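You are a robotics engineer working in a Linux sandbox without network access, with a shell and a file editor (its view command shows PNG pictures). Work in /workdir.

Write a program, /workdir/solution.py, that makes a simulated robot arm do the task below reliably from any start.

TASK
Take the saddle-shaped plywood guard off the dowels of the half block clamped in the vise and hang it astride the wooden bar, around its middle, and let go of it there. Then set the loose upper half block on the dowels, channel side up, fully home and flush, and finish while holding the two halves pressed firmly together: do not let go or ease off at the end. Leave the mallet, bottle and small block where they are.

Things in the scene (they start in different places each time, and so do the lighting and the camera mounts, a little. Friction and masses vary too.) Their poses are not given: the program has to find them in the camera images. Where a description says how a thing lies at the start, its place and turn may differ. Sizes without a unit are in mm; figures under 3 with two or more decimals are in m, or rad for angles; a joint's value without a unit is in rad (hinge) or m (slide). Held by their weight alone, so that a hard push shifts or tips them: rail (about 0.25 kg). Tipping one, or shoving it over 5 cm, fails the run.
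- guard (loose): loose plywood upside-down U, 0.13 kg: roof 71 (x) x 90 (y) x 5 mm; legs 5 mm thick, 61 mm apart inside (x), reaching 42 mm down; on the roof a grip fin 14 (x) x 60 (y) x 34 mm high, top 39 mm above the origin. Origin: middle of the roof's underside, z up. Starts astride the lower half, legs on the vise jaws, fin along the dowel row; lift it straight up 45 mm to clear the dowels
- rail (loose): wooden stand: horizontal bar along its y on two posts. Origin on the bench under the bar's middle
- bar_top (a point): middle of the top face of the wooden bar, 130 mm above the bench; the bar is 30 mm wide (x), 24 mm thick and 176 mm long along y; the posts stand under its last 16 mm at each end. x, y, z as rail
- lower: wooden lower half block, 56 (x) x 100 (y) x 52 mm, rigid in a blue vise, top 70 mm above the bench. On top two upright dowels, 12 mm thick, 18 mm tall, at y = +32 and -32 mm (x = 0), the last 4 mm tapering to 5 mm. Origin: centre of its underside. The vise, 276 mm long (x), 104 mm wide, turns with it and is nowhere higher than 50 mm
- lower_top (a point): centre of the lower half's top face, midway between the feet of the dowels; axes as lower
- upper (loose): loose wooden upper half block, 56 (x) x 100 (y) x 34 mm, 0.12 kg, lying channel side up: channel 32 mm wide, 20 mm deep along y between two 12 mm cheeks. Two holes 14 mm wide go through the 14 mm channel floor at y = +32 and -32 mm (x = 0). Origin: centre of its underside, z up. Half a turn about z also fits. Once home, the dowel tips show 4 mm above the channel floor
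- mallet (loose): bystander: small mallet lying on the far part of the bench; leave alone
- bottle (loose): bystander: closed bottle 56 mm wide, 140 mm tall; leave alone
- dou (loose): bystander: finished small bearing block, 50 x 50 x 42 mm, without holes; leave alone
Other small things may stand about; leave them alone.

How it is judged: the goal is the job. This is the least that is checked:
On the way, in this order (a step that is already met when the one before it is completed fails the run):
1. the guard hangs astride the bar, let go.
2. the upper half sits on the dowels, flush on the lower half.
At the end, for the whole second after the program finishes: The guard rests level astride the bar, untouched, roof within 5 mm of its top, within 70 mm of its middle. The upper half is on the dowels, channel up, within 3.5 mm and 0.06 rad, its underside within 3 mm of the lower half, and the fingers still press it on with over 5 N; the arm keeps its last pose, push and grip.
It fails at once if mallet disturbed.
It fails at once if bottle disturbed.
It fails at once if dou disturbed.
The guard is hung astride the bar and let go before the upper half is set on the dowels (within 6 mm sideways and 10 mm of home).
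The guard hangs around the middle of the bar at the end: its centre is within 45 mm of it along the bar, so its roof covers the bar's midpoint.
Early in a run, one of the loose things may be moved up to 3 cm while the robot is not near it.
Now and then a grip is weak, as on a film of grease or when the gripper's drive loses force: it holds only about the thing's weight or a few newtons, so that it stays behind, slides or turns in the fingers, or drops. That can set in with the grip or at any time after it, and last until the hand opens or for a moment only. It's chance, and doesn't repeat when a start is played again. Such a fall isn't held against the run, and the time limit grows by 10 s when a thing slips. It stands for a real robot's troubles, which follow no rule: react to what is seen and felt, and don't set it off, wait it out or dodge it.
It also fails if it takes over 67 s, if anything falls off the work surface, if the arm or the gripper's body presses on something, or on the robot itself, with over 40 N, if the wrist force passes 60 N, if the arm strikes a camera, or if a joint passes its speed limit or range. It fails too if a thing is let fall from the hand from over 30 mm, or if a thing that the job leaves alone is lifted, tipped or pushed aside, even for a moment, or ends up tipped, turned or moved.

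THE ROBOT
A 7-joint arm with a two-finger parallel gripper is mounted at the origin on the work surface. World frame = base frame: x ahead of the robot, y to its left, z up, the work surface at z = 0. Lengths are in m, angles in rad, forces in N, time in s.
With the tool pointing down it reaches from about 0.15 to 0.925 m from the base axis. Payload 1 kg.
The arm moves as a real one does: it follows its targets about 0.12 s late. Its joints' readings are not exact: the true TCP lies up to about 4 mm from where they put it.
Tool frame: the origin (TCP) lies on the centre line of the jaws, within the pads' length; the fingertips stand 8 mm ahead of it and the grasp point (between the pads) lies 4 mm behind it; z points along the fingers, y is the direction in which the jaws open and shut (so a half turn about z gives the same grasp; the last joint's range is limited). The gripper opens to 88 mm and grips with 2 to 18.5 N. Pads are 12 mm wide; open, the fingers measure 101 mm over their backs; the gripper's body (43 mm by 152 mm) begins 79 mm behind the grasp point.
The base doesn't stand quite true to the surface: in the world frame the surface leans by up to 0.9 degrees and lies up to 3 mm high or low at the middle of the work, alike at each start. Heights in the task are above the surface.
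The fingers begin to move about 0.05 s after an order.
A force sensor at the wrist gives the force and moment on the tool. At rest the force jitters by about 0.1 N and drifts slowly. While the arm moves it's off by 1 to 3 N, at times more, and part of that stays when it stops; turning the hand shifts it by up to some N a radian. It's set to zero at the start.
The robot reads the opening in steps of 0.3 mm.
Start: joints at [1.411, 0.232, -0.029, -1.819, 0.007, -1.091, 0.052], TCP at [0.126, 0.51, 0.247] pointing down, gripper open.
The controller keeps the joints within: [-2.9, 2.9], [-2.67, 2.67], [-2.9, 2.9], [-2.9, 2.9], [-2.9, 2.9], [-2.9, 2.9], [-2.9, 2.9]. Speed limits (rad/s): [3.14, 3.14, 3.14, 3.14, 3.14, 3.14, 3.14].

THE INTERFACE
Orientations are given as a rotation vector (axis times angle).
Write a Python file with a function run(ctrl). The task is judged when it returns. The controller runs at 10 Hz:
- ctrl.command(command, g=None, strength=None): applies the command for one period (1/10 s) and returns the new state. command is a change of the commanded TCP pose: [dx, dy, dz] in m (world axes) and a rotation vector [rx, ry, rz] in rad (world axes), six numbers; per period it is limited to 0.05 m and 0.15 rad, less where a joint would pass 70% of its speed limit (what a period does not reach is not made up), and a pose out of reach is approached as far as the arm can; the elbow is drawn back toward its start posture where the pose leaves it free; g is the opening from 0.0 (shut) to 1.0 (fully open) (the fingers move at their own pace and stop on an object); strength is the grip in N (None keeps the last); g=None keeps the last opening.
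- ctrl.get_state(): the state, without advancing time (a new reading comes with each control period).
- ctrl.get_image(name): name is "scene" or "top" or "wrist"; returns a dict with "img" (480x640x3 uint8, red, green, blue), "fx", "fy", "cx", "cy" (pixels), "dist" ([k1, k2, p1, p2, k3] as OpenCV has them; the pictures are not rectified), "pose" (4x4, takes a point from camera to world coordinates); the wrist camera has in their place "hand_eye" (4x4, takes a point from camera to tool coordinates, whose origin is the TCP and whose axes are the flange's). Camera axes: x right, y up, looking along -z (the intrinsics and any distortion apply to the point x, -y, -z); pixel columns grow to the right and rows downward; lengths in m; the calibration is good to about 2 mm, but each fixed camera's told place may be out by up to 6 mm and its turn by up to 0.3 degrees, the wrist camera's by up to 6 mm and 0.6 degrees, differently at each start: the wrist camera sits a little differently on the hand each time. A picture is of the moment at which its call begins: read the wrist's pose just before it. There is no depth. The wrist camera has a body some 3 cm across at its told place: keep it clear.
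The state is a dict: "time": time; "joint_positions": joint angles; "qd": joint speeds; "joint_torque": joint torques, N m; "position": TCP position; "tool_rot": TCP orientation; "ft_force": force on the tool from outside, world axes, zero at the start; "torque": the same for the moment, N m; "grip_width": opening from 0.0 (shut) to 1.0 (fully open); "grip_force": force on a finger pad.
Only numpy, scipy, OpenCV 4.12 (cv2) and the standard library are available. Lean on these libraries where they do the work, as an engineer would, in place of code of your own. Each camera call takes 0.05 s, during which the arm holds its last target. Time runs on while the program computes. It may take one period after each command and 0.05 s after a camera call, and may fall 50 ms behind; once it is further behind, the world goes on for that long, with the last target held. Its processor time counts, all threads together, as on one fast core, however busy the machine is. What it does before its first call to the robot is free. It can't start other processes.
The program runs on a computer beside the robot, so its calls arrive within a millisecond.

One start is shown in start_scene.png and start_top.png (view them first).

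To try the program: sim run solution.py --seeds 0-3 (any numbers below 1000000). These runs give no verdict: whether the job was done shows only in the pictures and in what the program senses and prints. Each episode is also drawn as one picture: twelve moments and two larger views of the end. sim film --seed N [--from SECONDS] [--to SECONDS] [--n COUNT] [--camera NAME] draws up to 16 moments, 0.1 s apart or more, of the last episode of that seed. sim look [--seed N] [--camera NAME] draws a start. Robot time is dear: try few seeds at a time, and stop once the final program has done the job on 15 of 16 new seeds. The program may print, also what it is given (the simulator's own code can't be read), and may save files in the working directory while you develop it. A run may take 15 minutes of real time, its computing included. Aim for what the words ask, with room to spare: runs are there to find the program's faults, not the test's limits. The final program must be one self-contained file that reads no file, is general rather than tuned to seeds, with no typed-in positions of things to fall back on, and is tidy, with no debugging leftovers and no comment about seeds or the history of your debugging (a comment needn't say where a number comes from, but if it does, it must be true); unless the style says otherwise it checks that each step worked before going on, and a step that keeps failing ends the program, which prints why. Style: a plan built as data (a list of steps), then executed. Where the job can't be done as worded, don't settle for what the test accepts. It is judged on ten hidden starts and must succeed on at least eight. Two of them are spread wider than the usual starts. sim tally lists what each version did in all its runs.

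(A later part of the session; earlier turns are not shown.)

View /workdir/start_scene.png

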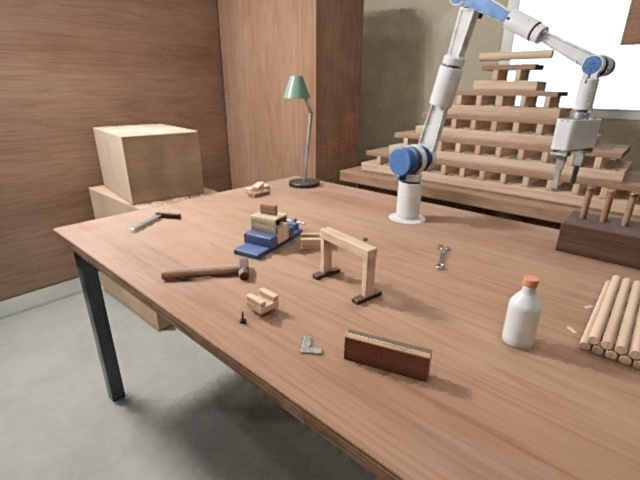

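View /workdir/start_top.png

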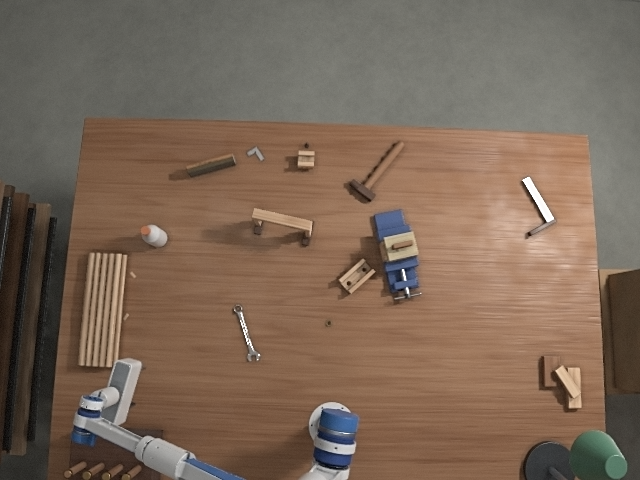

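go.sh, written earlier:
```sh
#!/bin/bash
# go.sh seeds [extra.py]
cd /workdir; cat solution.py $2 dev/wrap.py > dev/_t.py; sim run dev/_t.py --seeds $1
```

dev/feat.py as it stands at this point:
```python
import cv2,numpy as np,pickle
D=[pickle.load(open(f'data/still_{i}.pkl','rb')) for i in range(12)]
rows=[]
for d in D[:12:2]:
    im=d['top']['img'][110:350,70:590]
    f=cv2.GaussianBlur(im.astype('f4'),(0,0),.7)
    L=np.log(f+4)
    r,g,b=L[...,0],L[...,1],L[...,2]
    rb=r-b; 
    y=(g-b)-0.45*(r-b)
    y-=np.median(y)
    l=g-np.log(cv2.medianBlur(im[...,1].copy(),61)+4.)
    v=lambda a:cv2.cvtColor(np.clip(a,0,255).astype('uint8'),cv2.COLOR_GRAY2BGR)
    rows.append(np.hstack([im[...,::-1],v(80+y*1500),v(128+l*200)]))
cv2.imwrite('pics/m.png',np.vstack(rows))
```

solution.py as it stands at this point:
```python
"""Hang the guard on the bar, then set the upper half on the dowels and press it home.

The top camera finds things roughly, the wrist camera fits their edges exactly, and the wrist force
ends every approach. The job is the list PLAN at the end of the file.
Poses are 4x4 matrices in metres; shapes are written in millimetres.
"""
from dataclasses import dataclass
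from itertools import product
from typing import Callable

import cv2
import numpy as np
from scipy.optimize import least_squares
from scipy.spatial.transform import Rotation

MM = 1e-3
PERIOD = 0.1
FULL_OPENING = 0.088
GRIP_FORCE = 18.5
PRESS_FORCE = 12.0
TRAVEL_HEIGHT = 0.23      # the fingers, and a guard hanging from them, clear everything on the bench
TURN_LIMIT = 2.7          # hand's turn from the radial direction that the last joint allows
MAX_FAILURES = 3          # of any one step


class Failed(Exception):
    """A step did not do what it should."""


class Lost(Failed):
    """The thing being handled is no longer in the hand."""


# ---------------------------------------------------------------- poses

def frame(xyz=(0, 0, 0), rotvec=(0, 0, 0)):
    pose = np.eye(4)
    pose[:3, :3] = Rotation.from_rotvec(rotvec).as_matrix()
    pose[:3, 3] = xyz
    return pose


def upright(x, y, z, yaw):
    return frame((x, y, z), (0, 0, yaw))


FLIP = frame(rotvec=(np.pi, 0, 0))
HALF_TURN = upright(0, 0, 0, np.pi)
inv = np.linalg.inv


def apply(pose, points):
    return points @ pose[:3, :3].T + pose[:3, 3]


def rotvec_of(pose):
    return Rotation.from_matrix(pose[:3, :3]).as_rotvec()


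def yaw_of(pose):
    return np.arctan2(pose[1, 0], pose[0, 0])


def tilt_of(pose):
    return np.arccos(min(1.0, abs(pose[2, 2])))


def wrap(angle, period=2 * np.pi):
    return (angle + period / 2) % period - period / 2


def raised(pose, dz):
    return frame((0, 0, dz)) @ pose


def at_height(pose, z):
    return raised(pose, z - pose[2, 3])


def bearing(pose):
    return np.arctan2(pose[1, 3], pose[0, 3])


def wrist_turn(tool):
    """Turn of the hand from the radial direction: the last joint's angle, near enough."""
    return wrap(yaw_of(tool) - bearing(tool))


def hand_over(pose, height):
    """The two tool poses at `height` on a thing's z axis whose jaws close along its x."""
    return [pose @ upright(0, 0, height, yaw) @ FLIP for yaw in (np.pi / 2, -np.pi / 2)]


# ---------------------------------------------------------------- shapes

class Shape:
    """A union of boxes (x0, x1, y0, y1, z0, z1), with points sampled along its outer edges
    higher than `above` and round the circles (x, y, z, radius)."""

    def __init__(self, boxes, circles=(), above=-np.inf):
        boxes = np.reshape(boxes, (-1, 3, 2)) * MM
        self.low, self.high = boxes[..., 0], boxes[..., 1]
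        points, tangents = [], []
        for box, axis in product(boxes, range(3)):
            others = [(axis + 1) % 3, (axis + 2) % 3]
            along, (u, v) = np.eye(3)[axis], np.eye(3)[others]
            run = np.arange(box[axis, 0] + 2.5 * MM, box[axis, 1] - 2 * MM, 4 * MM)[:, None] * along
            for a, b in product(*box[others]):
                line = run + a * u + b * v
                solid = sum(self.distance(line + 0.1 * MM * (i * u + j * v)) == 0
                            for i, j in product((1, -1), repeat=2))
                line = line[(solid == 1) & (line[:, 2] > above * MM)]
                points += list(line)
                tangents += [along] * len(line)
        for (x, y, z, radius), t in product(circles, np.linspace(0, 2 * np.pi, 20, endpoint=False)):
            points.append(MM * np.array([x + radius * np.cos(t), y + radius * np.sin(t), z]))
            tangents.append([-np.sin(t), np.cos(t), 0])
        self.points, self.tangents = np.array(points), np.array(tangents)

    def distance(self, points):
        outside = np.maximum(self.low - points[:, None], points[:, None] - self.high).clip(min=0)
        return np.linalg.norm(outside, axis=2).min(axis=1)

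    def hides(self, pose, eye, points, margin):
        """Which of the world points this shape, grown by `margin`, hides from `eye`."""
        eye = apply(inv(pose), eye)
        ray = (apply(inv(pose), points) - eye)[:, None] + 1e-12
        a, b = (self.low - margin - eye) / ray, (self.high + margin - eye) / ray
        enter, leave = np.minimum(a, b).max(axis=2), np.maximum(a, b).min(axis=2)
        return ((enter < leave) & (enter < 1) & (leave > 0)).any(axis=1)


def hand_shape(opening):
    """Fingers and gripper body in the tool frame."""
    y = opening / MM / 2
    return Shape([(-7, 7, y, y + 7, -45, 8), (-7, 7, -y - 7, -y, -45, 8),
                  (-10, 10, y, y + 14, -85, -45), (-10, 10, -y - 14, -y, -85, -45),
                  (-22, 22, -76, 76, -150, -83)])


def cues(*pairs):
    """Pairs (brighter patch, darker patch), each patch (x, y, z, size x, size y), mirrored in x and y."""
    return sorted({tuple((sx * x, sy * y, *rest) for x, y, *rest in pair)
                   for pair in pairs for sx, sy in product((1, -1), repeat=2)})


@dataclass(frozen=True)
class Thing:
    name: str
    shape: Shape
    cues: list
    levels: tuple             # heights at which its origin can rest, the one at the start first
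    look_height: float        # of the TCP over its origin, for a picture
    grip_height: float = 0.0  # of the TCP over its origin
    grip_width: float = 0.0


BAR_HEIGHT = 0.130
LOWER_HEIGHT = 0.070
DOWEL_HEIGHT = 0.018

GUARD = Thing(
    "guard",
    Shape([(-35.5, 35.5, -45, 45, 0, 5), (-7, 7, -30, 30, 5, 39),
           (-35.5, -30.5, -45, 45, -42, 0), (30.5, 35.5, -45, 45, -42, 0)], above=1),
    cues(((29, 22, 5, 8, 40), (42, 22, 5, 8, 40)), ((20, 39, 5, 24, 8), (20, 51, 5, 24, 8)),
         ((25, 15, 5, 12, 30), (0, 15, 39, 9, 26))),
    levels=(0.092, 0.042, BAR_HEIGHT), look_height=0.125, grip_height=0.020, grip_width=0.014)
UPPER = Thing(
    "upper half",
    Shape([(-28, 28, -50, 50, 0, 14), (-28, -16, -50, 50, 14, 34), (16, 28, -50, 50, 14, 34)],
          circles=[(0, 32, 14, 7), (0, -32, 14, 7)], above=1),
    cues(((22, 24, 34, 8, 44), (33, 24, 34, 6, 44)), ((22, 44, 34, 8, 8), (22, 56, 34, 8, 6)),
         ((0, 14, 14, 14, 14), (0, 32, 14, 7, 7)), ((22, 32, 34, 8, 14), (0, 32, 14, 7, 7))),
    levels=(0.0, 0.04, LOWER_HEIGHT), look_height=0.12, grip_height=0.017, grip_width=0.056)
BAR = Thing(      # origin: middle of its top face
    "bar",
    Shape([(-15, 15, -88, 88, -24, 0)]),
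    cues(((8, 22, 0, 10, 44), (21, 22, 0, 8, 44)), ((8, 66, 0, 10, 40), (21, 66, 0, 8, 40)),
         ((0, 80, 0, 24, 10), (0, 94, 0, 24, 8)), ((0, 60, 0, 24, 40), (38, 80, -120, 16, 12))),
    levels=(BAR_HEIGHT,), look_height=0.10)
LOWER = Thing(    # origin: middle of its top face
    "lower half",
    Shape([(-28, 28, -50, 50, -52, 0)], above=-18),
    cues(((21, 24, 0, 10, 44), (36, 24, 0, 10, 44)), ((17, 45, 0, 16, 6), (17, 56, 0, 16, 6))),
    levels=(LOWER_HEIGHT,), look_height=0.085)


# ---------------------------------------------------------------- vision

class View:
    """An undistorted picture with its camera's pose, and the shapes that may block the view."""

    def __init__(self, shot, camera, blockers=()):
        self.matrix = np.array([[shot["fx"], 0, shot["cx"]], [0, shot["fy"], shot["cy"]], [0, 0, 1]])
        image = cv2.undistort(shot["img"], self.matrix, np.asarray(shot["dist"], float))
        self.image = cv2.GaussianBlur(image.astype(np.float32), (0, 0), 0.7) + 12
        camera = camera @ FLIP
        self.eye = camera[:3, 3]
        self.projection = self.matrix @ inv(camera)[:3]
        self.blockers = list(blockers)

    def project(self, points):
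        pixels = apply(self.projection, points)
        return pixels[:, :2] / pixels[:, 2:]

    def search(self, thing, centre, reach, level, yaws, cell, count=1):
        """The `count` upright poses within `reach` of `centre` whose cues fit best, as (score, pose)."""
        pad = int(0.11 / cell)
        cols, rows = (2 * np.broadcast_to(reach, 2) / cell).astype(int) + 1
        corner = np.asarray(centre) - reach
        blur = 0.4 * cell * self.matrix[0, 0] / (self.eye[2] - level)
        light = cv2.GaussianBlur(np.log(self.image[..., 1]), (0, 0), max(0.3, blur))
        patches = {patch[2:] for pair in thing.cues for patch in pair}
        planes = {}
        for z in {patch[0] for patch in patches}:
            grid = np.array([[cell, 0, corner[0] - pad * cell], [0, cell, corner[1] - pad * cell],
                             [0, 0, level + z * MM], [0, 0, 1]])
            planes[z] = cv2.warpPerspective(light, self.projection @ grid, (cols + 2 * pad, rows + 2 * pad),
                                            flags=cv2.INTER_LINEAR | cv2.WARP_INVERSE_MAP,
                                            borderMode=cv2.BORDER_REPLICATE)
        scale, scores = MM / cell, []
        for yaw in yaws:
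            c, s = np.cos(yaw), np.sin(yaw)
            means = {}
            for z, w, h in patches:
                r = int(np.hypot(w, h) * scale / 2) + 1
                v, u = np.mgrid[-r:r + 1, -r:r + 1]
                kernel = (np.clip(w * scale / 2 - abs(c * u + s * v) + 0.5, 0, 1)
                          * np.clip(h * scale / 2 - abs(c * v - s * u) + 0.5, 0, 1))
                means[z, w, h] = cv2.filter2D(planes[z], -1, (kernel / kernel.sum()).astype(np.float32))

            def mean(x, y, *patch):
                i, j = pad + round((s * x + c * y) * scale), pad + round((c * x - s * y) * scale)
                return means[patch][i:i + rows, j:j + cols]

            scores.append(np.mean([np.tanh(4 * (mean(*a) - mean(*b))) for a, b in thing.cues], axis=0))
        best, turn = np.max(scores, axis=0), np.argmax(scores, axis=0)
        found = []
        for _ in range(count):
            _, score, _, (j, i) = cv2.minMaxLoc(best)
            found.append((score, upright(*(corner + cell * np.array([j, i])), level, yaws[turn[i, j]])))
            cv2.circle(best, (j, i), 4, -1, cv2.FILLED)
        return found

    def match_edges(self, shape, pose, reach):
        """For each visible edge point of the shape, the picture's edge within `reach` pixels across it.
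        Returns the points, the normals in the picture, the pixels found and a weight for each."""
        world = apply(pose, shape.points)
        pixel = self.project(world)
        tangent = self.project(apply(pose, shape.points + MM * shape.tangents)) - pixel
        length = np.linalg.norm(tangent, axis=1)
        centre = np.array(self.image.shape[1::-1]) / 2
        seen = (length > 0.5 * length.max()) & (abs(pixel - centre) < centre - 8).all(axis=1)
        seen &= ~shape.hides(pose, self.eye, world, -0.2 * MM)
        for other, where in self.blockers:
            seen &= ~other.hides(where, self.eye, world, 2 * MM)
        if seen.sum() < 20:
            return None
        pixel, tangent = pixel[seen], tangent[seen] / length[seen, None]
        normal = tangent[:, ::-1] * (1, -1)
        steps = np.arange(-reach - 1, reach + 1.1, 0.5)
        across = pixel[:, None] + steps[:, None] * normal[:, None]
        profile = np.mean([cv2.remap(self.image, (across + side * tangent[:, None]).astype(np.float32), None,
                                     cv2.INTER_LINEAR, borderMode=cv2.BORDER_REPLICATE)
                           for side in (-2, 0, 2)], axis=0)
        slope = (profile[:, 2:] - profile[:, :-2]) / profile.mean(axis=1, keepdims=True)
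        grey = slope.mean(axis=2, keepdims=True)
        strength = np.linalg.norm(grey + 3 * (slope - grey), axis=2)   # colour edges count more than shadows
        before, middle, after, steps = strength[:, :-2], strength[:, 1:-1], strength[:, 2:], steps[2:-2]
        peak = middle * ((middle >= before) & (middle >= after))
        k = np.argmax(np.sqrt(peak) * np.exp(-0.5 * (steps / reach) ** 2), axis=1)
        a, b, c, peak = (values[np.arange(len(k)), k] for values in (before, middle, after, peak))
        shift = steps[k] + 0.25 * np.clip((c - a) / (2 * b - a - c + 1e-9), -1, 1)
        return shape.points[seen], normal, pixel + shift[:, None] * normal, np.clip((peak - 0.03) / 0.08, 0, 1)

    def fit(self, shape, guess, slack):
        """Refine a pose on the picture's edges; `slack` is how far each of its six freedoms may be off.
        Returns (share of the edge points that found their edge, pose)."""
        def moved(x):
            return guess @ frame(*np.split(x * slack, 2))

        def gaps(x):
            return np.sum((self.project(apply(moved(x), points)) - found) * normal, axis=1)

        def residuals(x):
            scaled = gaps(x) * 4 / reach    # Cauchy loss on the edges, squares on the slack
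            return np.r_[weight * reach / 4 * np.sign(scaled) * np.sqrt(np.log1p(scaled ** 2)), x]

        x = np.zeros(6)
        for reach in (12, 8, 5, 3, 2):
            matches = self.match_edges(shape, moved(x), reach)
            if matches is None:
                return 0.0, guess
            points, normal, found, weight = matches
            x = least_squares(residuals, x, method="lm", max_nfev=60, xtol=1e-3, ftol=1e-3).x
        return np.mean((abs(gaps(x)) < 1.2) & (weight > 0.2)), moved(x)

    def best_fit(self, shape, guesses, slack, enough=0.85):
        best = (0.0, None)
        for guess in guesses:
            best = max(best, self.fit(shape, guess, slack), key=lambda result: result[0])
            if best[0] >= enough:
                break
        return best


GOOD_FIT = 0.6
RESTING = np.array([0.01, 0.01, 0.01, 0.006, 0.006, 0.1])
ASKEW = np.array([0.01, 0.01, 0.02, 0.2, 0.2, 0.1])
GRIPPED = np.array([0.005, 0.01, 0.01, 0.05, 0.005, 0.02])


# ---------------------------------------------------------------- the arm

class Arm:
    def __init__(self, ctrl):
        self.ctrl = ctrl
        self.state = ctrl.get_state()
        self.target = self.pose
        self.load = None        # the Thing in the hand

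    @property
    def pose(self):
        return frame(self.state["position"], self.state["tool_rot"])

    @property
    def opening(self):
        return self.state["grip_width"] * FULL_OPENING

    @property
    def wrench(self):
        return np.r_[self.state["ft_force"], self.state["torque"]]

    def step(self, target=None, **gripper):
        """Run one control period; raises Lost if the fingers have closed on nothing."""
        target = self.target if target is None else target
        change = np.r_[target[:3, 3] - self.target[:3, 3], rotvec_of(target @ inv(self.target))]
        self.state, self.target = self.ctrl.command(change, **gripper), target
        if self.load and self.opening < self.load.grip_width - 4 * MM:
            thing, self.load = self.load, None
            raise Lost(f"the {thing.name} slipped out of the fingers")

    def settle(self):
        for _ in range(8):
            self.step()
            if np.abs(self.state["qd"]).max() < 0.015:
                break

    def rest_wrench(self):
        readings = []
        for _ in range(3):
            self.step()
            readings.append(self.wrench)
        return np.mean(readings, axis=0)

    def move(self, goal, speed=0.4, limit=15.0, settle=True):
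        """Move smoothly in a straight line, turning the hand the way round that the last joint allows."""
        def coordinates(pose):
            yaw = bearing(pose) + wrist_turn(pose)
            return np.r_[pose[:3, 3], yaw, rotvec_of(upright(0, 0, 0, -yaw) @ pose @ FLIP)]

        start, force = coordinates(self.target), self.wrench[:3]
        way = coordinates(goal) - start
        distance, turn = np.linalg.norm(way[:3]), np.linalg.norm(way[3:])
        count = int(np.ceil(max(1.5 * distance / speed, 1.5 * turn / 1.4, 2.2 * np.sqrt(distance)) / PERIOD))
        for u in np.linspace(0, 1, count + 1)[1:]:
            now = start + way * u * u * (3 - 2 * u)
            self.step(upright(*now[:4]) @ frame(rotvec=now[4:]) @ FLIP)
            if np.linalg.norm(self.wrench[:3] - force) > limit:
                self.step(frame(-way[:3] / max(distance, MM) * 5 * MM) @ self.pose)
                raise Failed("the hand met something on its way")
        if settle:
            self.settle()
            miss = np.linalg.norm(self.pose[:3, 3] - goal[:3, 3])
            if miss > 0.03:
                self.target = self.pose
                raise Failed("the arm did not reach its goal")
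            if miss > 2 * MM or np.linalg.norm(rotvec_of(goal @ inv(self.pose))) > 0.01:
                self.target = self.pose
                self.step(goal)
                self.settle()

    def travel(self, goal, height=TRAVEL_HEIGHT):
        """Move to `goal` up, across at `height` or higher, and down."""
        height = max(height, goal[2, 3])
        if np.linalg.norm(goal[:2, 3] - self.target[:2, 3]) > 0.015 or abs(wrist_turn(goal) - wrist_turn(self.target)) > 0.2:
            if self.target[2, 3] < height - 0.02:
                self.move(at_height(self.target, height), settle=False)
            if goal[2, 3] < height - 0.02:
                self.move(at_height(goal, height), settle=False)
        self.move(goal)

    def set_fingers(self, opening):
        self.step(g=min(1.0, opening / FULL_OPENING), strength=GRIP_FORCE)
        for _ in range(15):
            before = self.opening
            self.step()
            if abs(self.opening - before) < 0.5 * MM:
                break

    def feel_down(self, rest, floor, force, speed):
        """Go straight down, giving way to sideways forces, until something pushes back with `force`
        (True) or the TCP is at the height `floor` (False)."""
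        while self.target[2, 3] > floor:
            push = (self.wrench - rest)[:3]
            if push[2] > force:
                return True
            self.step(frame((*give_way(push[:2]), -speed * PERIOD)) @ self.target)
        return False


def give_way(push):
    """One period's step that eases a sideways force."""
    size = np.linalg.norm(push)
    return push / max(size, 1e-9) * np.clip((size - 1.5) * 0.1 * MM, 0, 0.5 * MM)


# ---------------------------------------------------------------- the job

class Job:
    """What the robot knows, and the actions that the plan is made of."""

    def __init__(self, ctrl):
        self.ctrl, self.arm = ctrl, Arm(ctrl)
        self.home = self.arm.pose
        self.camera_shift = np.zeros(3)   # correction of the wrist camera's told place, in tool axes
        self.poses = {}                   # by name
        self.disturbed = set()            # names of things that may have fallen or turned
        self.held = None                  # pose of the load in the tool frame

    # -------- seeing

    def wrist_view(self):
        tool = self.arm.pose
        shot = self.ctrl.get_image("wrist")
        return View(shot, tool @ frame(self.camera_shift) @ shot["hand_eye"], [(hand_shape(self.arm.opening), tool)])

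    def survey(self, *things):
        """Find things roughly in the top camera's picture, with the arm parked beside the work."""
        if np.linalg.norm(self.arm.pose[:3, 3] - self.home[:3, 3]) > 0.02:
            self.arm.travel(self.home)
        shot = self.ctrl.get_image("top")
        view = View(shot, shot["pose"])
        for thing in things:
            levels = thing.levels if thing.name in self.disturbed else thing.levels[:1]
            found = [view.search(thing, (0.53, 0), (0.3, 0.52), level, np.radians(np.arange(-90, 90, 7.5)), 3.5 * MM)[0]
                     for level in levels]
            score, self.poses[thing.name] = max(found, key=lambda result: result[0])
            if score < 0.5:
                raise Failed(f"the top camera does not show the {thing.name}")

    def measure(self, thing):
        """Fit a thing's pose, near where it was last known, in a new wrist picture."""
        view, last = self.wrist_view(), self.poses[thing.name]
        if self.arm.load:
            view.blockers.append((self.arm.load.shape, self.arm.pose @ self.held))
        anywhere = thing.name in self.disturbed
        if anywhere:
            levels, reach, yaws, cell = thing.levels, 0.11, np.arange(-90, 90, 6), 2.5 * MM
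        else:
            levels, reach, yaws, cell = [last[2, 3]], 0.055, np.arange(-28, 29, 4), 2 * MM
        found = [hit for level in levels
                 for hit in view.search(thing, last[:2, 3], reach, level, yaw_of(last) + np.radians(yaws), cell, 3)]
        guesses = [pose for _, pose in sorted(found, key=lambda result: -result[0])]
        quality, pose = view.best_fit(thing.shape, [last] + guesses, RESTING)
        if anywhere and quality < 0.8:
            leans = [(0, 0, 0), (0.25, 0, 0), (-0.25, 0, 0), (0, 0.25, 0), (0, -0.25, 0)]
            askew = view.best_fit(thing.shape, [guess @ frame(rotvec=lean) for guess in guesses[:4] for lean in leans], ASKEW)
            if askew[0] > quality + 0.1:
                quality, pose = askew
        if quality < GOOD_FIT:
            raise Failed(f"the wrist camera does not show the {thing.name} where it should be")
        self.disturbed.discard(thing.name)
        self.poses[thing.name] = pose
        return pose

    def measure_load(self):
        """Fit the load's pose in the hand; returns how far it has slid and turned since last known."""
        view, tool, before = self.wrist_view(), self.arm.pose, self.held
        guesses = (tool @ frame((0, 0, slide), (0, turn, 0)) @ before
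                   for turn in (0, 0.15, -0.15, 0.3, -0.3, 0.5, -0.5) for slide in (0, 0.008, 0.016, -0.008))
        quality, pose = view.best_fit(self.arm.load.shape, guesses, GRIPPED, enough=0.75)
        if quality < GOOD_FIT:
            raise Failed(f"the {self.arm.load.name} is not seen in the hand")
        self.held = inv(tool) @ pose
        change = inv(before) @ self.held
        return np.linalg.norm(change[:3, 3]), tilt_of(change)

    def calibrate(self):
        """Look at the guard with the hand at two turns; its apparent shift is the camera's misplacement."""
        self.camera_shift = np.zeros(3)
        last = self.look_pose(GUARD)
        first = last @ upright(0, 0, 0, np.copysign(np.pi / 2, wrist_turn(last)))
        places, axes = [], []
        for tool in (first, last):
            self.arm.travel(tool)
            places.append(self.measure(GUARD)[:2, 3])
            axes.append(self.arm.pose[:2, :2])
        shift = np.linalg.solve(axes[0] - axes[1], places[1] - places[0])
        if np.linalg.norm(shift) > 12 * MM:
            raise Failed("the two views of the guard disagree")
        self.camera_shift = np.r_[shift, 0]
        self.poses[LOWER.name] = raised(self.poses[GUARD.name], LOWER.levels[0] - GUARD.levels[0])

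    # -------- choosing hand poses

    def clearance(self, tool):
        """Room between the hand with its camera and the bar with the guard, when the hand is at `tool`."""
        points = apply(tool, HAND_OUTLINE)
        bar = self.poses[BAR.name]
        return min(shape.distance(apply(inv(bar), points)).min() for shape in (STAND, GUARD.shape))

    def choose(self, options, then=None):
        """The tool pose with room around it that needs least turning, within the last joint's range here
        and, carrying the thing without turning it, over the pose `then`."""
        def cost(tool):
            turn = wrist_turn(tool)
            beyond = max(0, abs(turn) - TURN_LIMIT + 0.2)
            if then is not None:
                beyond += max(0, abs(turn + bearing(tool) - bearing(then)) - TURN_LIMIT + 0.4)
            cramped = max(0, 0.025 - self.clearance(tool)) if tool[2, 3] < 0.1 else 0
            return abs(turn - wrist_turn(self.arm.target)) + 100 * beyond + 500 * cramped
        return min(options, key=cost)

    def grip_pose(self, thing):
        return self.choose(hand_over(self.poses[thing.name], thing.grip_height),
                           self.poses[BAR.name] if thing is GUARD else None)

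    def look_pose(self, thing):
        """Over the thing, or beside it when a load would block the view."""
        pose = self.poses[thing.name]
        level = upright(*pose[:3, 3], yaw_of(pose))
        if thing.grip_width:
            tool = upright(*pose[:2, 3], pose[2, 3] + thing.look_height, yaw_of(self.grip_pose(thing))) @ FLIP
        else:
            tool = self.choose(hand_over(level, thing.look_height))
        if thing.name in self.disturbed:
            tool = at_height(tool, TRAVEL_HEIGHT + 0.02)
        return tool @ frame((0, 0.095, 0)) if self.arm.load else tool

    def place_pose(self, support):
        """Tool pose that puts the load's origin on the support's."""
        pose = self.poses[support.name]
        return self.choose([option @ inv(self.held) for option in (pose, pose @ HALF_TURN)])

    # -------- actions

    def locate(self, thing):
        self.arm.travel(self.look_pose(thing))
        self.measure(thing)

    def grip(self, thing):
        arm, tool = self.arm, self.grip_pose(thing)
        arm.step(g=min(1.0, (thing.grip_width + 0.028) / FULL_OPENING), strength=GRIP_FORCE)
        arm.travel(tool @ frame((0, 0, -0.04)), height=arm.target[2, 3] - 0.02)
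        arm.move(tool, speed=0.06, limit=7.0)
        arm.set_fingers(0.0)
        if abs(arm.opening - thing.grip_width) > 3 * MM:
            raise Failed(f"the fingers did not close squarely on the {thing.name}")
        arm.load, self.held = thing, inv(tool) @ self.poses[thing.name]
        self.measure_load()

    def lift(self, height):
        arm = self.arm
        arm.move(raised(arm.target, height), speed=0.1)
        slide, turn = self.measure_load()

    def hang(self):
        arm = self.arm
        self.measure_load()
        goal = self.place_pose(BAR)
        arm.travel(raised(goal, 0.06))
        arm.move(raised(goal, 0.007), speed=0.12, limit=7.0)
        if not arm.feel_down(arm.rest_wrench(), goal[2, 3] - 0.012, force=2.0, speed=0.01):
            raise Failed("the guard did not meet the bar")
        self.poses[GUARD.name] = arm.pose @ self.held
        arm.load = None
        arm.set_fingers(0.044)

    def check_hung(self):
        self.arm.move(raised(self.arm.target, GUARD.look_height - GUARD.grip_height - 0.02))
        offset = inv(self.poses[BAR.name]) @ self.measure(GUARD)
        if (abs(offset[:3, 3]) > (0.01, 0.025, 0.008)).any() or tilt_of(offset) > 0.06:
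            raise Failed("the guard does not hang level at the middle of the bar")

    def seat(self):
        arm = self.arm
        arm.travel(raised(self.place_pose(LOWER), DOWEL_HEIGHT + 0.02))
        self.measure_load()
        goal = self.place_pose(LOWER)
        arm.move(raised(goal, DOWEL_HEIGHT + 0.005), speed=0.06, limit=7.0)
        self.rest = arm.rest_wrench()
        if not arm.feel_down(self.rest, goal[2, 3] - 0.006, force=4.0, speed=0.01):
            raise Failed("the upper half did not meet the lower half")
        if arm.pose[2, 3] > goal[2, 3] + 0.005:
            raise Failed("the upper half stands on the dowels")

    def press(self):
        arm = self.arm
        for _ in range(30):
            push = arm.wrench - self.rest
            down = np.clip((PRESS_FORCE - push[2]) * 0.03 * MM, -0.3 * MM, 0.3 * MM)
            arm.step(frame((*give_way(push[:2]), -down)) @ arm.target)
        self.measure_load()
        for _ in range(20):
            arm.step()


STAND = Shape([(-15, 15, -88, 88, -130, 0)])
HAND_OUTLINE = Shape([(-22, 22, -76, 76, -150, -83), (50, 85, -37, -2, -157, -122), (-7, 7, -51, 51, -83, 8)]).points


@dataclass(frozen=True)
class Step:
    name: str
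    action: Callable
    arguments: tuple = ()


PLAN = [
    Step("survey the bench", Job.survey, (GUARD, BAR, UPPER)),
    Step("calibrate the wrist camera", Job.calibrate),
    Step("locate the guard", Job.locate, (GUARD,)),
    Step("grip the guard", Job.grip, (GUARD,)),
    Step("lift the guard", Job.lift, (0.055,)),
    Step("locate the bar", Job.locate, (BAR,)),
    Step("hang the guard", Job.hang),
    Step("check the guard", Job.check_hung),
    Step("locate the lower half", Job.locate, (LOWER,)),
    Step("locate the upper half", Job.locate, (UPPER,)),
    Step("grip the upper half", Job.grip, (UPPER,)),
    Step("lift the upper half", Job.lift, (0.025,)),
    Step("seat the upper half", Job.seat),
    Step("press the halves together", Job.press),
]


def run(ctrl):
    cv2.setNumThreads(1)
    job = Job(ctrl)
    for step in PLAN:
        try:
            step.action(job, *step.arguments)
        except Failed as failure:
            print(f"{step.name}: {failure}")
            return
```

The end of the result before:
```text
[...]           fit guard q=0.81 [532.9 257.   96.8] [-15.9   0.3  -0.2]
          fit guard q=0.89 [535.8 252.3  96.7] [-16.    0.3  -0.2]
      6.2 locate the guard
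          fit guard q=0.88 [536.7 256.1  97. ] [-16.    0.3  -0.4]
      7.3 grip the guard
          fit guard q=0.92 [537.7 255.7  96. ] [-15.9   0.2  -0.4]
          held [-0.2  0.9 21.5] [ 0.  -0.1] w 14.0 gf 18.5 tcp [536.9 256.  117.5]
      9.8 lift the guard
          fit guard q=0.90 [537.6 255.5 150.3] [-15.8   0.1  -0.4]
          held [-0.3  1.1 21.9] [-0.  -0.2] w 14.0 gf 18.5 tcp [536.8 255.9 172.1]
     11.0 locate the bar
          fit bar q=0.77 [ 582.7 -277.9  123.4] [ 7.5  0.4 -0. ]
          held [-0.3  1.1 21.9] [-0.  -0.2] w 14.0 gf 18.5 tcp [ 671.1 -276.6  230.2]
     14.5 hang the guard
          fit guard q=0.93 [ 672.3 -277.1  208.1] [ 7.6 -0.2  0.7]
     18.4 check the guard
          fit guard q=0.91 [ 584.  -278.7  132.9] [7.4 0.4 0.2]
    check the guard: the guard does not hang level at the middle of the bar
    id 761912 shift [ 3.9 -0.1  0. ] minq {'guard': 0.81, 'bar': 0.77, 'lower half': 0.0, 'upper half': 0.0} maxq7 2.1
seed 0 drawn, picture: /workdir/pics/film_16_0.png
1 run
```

```bash
cd /workdir; cat > dev/show.py <<'E'
import sys,pickle; sys.path.insert(0,'.')
from solution import *
def load(i): return pickle.load(open(f'data/run_{i}.pkl','rb'))
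def view_of(L,f):
    k,name,q,p,proj,eye,bl,guesses,slack=f
    v=View(L['shots'][k][2],np.eye(4)); v.projection,v.eye=proj,eye
    for lo,hi,w in bl:
        s=Shape.__new__(Shape); s.low,s.high=lo,hi; v.blockers.append((s,w))
    return v,[t for t in (GUARD,UPPER,BAR,LOWER) if t.name==name][0]
def draw(v,t,p,label='',size=330):
    im=cv2.resize(np.clip(v.image[...,::-1]-12,0,255).astype('u1'),None,fx=2,fy=2,interpolation=cv2.INTER_CUBIC)
    c=np.array([320,240])
    m=v.match_edges(t.shape,p,2) if p is not None else None
    if m:
        pts,n,f,w=m; q=v.project(apply(p,pts)); c=(q.min(0)+q.max(0))/2
        for a,b,k in zip(q,f,w):
            cv2.circle(im,tuple((a*2+.5).round().astype(int)),1,(0,255,0) if k>.2 and np.linalg.norm(a-b)<1.2 else (0,0,255),-1)
    im=cv2.getRectSubPix(im,(size*2-160,size*2),tuple(float(x) for x in c*2))
    cv2.putText(im,label,(5,20),0,.6,(255,255,255),2); return im
def sheet(ims,n=4):
    while len(ims)%n: ims.append(ims[0]*0)
    cv2.imwrite('pics/m.png',np.vstack([np.hstack(ims[i:i+n]) for i in range(0,len(ims),n)]))
if __name__=='__main__':
    L=load(sys.argv[1]); ims=[]
    for i in (map(int,sys.argv[2].split(',')) if len(sys.argv)>2 else range(len(L['fits']))):
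        f=L['fits'][i]; v,t=view_of(L,f); ims.append(draw(v,t,f[3],f'{i} {t.name} {f[2]:.2f}'))
    sheet(ims,3 if len(ims)<7 else 4)
E
cat > dev/trace.py <<'E'
import sys,pickle,numpy as np
np.set_printoptions(precision=2,suppress=True,linewidth=170)
L=pickle.load(open(f'data/run_{sys.argv[1]}.pkl','rb'))['log']
c=np.cumsum([l[0][:3] for l in L],0)
for (d,s,n),cc in zip(L,c):
    if float(sys.argv[2])<=s['time']<=float(sys.argv[3]): print(f"{s['time']:.1f} {n[:8]}",d[:3]*1e3,s['position']*1e3,'F',s['ft_force'],'M',s['torque'],f"w {s['grip_width']*88:.1f} gf {s['grip_force']:.1f}")
E
python3 dev/show.py 761912 2,3,5,6,7; python3 dev/trace.py 761912 8.8 10.4;python3 dev/trace.py 761912 16.8 18.6
```

View /workdir/pics/m.png

```text
8.8 grip the [-0.03  0.04 -5.92] [537.08 255.81 143.87] F [ 0.22  0.1  -0.22] M [-0.01  0.01 -0.  ] w 41.9 gf 0.0
8.9 grip the [-0.03  0.04 -5.92] [536.99 255.82 137.99] F [-0.09 -0.35  0.18] M [-0.01 -0.   -0.01] w 41.9 gf 0.0
9.0 grip the [-0.03  0.04 -5.44] [536.91 255.84 132.12] F [ 0.07 -0.    0.48] M [-0.01  0.   -0.  ] w 41.9 gf 0.0
9.1 grip the [-0.02  0.03 -4.48] [536.86 255.86 126.7 ] F [-0.4  -0.13  0.01] M [-0.02 -0.01  0.01] w 41.9 gf 0.0
9.2 grip the [-0.02  0.02 -3.04] [536.81 255.89 122.19] F [-0.37 -0.47 -0.34] M [-0.   -0.01 -0.01] w 41.9 gf 0.0
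9.3 grip the [-0.01  0.01 -1.12] [536.78 255.9  119.09] F [ 0.01 -0.27 -0.1 ] M [-0.01 -0.    0.  ] w 41.9 gf 0.0
9.4 grip the [0. 0. 0.] [536.82 255.92 117.68] F [-0.05  0.13  0.21] M [-0.01 -0.01 -0.01] w 41.9 gf 0.0
9.5 grip the [0. 0. 0.] [536.92 255.97 117.48] F [ 0.09  0.13 -0.11] M [ 0.01 -0.    0.01] w 37.9 gf 0.0
9.6 grip the [0. 0. 0.] [536.91 255.96 117.48] F [ 0.17 -0.01  0.04] M [ 0.01 -0.   -0.01] w 21.6 gf 0.0
9.7 grip the [0. 0. 0.] [536.98 255.98 117.5 ] F [0.27 0.15 0.52] M [ 0.02  0.02 -0.  ] w 14.0 gf 18.5
9.8 grip the [0. 0. 0.] [536.94 255.99 117.5 ] F [0.3  0.03 0.51] M [ 0.01 -0.02 -0.  ] w 14.0 gf 18.5
10.0 lift the [0.   0.   1.89] [536.94 255.99 117.51] F [0.77 0.21 1.02] M [ 0.06 -0.07  0.  ] w 14.0 gf 18.5
10.1 lift the [0.   0.   5.05] [535.9  255.45 117.63] F [ 1.16  0.53 -1.89] M [-0.01 -0.24 -0.05] w 14.0 gf 18.5
10.2 lift the [0.   0.   7.32] [535.76 254.72 121.48] F [ 0.64  0.37 -2.49] M [-0.07 -0.18 -0.03] w 14.0 gf 18.5
10.3 lift the [0.   0.   8.68] [536.   255.17 129.16] F [-0.41  0.16 -2.23] M [-0.05 -0.09 -0.02] w 14.0 gf 18.5
10.4 lift the [0.   0.   9.13] [536.26 255.84 138.43] F [ 0.04 -0.51 -1.71] M [-0.01  0.   -0.  ] w 14.0 gf 18.5
16.8 hang the [  0.     0.   -10.35] [ 581.75 -277.65  175.05] F [-0.2   0.33 -1.3 ] M [ 0.  0. -0.] w 14.0 gf 18.5
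16.9 hang the [ 0.    0.   -7.57] [ 581.62 -277.58  164.74] F [ 0.24  0.19 -1.5 ] M [-0.02  0.01  0.01] w 14.0 gf 18.5
17.0 hang the [ 0.    0.   -2.94] [ 581.51 -277.54  157.12] F [-0.58 -0.09 -1.62] M [-0.    0.01 -0.  ] w 14.0 gf 18.5
17.1 hang the [0. 0. 0.] [ 581.77 -277.65  154.8 ] F [-2.3   1.61  6.46] M [ 0.12  0.32 -0.01] w 14.0 gf 18.5
17.2 hang the [0. 0. 0.] [ 582.37 -278.06  154.79] F [-2.25  1.3   6.15] M [0.16 0.33 0.  ] w 14.0 gf 18.5
17.3 hang the [-0.58  0.33 -2.21] [ 582.69 -278.25  154.78] F [-2.62  1.31  6.24] M [0.14 0.37 0.  ] w 14.0 gf 18.5
17.4 hang the [0. 0. 0.] [ 582.8  -278.32  154.75] F [-3.58  2.03  9.85] M [0.31 0.57 0.  ] w 14.0 gf 18.5
17.5 hang the [0. 0. 0.] [ 582.84 -278.32  154.75] F [-4.06  2.35 11.01] M [0.36 0.68 0.01] w 14.0 gf 18.5
17.6 hang the [0. 0. 0.] [ 582.84 -278.32  154.75] F [-4.28  2.46 11.53] M [0.41 0.74 0.  ] w 14.0 gf 18.5
17.7 hang the [0. 0. 0.] [ 582.87 -278.32  154.75] F [-4.54  2.81 12.24] M [0.44 0.81 0.01] w 14.0 gf 18.5
17.8 hang the [ 0.  0. -1.] [ 582.88 -278.32  154.75] F [-4.8   3.16 13.14] M [0.46 0.83 0.01] w 14.0 gf 18.5
17.9 hang the [ 0.  0. -1.] [ 583.29 -278.53  154.73] F [-4.34  2.92 13.7 ] M [0.46 0.81 0.01] w 14.0 gf 18.5
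18.0 hang the [0. 0. 0.] [ 583.67 -278.61  152.82] F [-0.91  0.59  0.15] M [ 0.02  0.02 -0.  ] w 18.0 gf 0.0
18.1 hang the [0. 0. 0.] [ 581.54 -277.46  149.29] F [-0.77  0.   -0.06] M [0.01 0.02 0.  ] w 33.9 gf 0.0
18.2 hang the [0. 0. 0.] [ 581.34 -277.43  148.65] F [-0.49  0.06 -0.1 ] M [-0.    0.01 -0.01] w 42.9 gf 0.0
18.3 hang the [0. 0. 0.] [ 581.35 -277.47  148.64] F [-0.24  0.01  0.09] M [-0.    0.02 -0.  ] w 43.9 gf 0.0
18.4 hang the [0. 0. 0.] [ 581.38 -277.48  148.63] F [-0.34  0.08 -0.  ] M [-0.    0.01  0.  ] w 43.9 gf 0.0
18.5 check th [0.   0.   4.71] [ 581.3  -277.41  148.63] F [-0.57 -0.16  0.11] M [-0.    0.01  0.01] w 43.9 gf 0.0
18.6 check th [ 0.    0.   12.14] [ 579.73 -276.67  151.32] F [-1.28  0.6  -0.45] M [-0.    0.01  0.  ] w 43.9 gf 0.0
```

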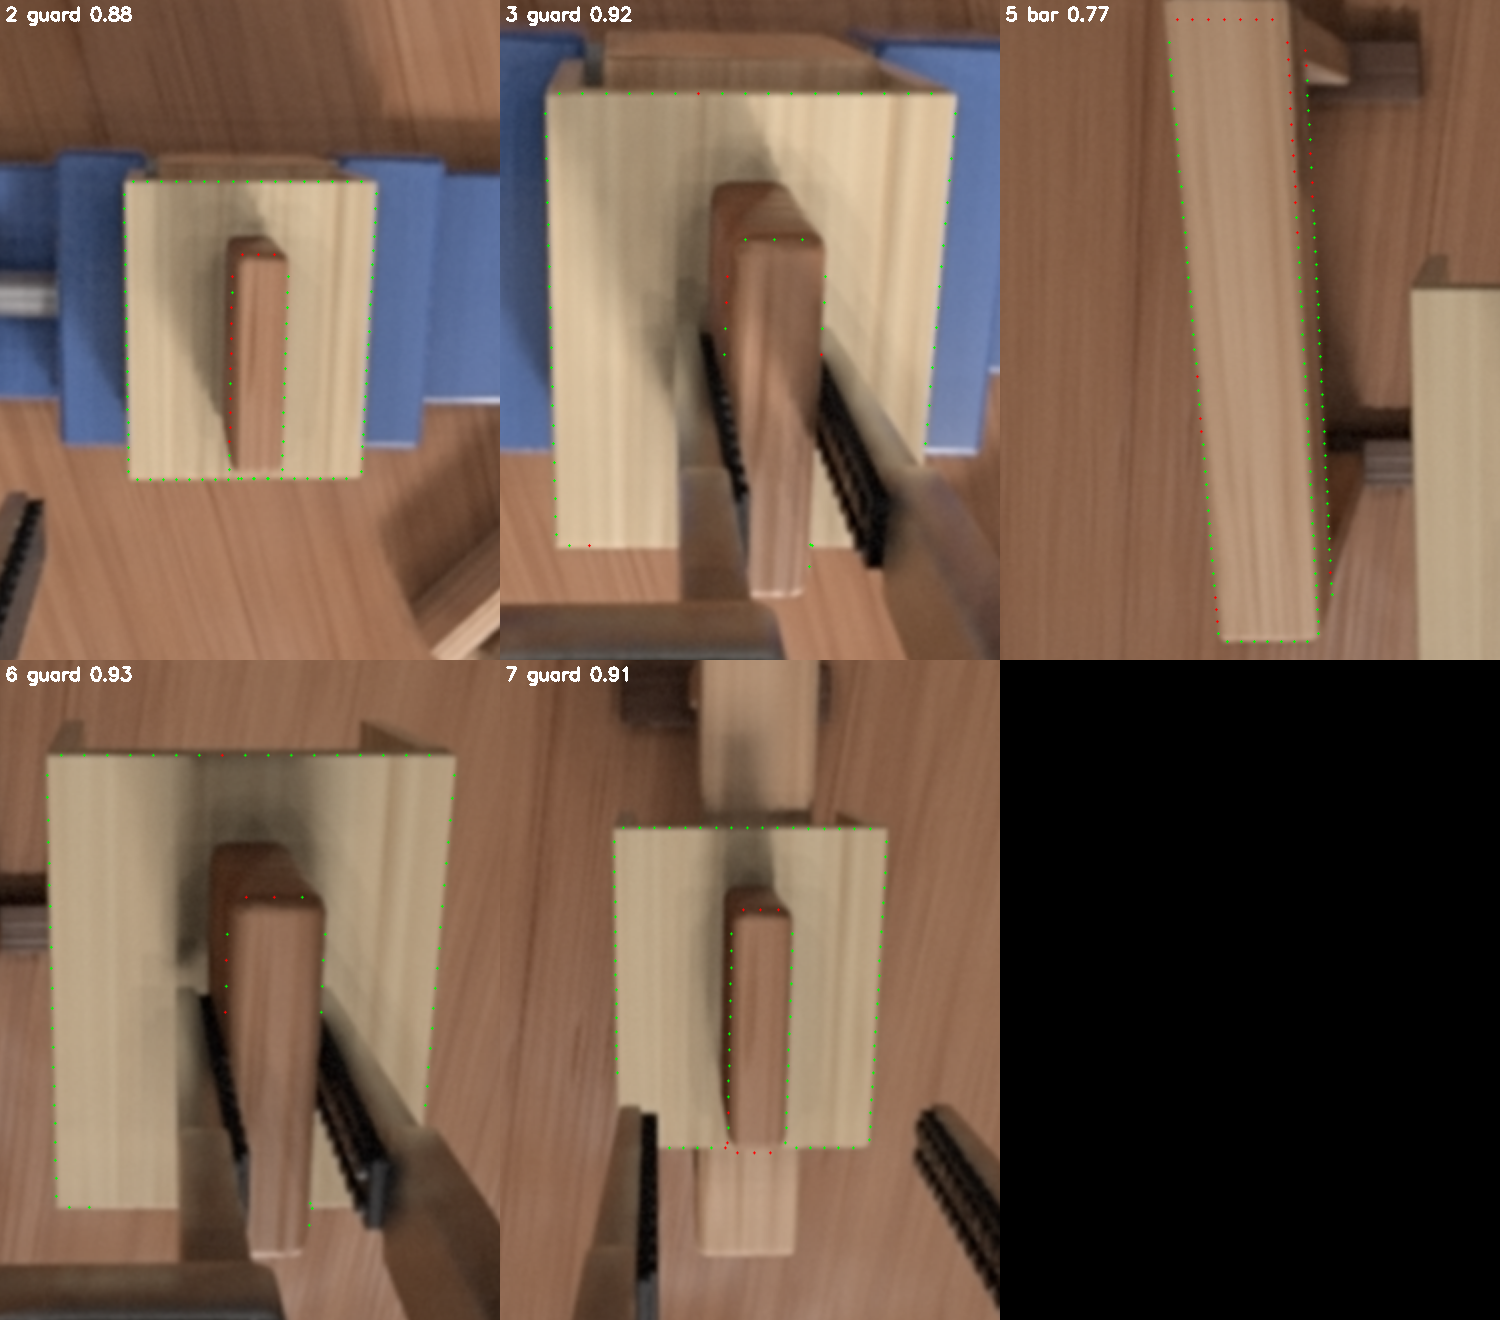

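```bash
cd /workdir; python3 -c "
import sys; sys.path.insert(0,'dev')
from show import *
np.set_printoptions(precision=1,suppress=True)
L=load('761912'); f=L['fits'][5]; v,t=view_of(L,f)
cv2.imwrite('pics/m.png',L['shots'][f[0]][2]['img'][...,::-1])
for g in f[7]:
  for dz in (-.008,0,.008):
    g2=frame((v.eye-g[:3,3])*dz/(v.eye[2]-g[2,3]))@g
    q,p=v.fit(t.shape,g2,f[8]); print(g2[:3,3]*1e3,round(q,2),p[:3,3]*1e3)
"
```

View /workdir/pics/m.png

```text
[ 574.3 -291.7  122. ] 0.36 [ 580.2 -291.1  125.9]
[ 576.5 -289.   130. ] 0.4 [ 585.3 -287.9  151.9]
[ 578.7 -286.3  138. ] 0.41 [ 586.6 -285.4  159.2]
[ 579.5 -274.1  122. ] 0.74 [ 583.9 -273.6  130. ]
[ 581.5 -272.   130. ] 0.74 [ 583.9 -273.6  130. ]
[ 583.5 -269.9  138. ] 0.73 [ 583.9 -273.6  130. ]
[ 581.5 -282.4  122. ] 0.8 [ 582.6 -278.2  122.9]
[ 583.5 -280.   130. ] 0.77 [ 582.7 -277.9  123.4]
[ 585.5 -277.6  138. ] 0.74 [ 583.9 -273.6  130. ]
[ 577.4 -265.8  122. ] 0.61 [ 569.8 -269.9   89.2]
[ 579.5 -264.   130. ] 0.6 [ 569.9 -270.    89.6]
[ 581.6 -262.2  138. ] 0.76 [ 582.5 -278.5  122.4]
```

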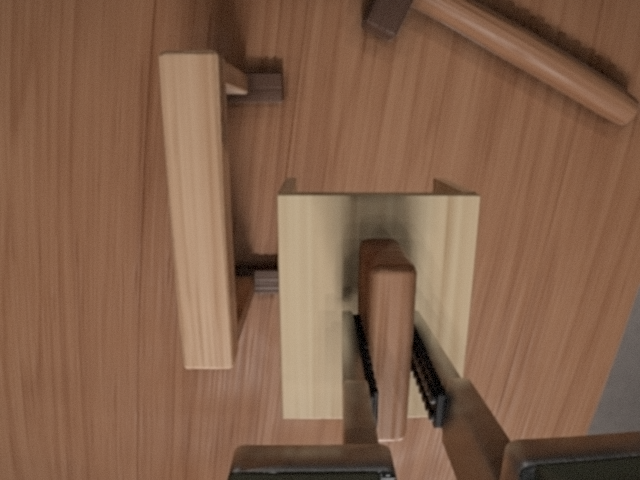

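```bash
cd /workdir; python3 - <<'E'
s=open('/workdir/solution.py').read()
s=s.replace("""            run = np.arange(box[axis, 0] + 2.5 * MM, box[axis, 1] - 2 * MM, 4 * MM)[:, None] * along
""","""            start, stop = box[axis] + (2 * MM, -2 * MM)
            run = np.linspace(start, stop, min(20, 1 + int((stop - start) / (1.5 * MM))))[:, None] * along
""")
s=s.replace("frame((0, 0.095, 0))","frame((0.012, 0.095, 0))")
s=s.replace("raised(goal, 0.007), speed=0.12","raised(goal, 0.009), speed=0.12")
open('/workdir/solution.py','w').write(s)
E
python3 -c "
import sys; sys.path.insert(0,'dev')
from show import *
np.set_printoptions(precision=1,suppress=True)
L=load('761912'); f=L['fits'][5]; v,t=view_of(L,f)
for g in f[7]:
  for dz in (-.008,0,.008):
    g2=frame((v.eye-g[:3,3])*dz/(v.eye[2]-g[2,3]))@g
    q,p=v.fit(t.shape,g2,f[8]); print(g2[:3,3]*1e3,round(q,2),p[:3,3]*1e3)
"; dev/go.sh 0
```

```text
[ 574.3 -291.7  122. ] 0.3 [ 579.9 -291.   124.8]
[ 576.5 -289.   130. ] 0.34 [ 587.3 -302.8  152.7]
[ 578.7 -286.3  138. ] 0.28 [ 583.9 -285.8  146.5]
[ 579.5 -274.1  122. ] 0.8 [ 583.9 -273.6  130.2]
[ 581.5 -272.   130. ] 0.79 [ 583.9 -273.6  130.2]
[ 583.5 -269.9  138. ] 0.79 [ 583.9 -273.6  130.2]
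[ 581.5 -282.4  122. ] 0.67 [ 582.4 -279.   121.7]
[ 583.5 -280.   130. ] 0.69 [ 582.8 -277.5  124.1]
[ 585.5 -277.6  138. ] 0.79 [ 583.9 -273.6  130.2]
[ 577.4 -265.8  122. ] 0.56 [ 570.2 -270.    90.7]
[ 579.5 -264.   130. ] 0.35 [ 569.8 -263.8   92.1]
[ 581.6 -262.2  138. ] 0.61 [ 583.5 -275.5  127.1]
seed 0: ran (46.19 s, 2.84 s of it while the program computed)
  peaks (forces smoothed over 0.04 s; joint_speed as a share of its limit): {'wrist_N': 10.96, 'joint_speed': 0.4}
  printed:
      0.0 survey the bench
      0.0 calibrate the wrist camera
          fit guard q=0.76 [532.9 256.9  96.8] [-15.9   0.3  -0.3]
          fit guard q=0.85 [535.8 252.2  96.5] [-16.    0.4  -0.2]
      6.3 locate the guard
          fit guard q=0.87 [536.7 256.1  97.1] [-16.    0.3  -0.4]
      7.4 grip the guard
          fit guard q=0.90 [537.7 255.7  96. ] [-15.9   0.1  -0.5]
          held [-0.2  0.9 21.6] [-0.1 -0.1] w 14.0 gf 18.5 tcp [536.9 255.9 117.6]
      9.9 lift the guard
          fit guard q=0.89 [537.6 255.5 150.3] [-15.8   0.1  -0.4]
          held [-0.3  1.1 21.9] [ 0.  -0.2] w 14.0 gf 18.5 tcp [536.8 255.9 172.3]
     11.1 locate the bar
          fit bar q=0.81 [ 583.9 -273.7  130.3] [7.1 0.3 0. ]
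          held [-0.3  1.1 21.9] [ 0.  -0.2] w 14.0 gf 18.5 tcp [ 669.6 -264.7  230.2]
     14.7 hang the guard
          fit guard q=0.89 [ 670.6 -264.7  207.8] [ 7.6  0.1 -1.5]
     18.2 check the guard
          fit guard q=0.89 [ 584.  -273.8  132.7] [7.5 0.5 0.2]
     19.2 locate the lower half
          fit lower half q=1.00 [537.3 253.2  72.9] [-16.8   0.4  -0.2]
     22.7 locate the upper half
          fit upper half q=0.96 [633.4  93.3   4.1] [-59.    0.2  -0.2]
     25.9 grip the upper half
          fit upper half q=0.75 [633.8  92.    2.4] [-59.1   0.8   0.1]
          held [-0.5  1.3 19. ] [0.7 0. ] w 55.9 gf 18.5 tcp [633.6  93.3  21.4]
     29.0 lift the upper half
          fit upper half q=0.74 [633.7  92.1  27.7] [-59.3   0.6  -0. ]
          held [-0.3  1.2 18.6] [0.5 0.1] w 55.9 gf 18.5 tcp [633.4  93.2  46.2]
     29.6 seat the upper half
          fit upper half q=0.72 [537.2 252.9 111.2] [-16.8   0.7   0.9]
          held [-0.7  1.2 18.6] [1.7 0.1] w 55.9 gf 18.5 tcp [536.6 254.1  93.1]
     38.3 press the halves together
          fit upper half q=0.71 [537.7 253.1  74.4] [-16.8   0.9   1.8]
          held [-1.4  1.3 18.4] [4.  0.1] w 55.9 gf 18.5 tcp [536.6 254.3  92.9]
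    id 761912 shift [ 3.9 -0.1  0. ] minq {'guard': 0.76, 'bar': 0.81, 'lower half': 1.0, 'upper half': 0.71} maxq7 2.06
    hold force [11.5 12.4 12.3 12.3 12.  12.2 12.1 11.9 11.9 11.9]
    upper vs lower [0.3 0.1 1.5] [-0.  -0.2  2.1]
seed 0 drawn, picture: /workdir/pics/film_17_0.png
1 run
```

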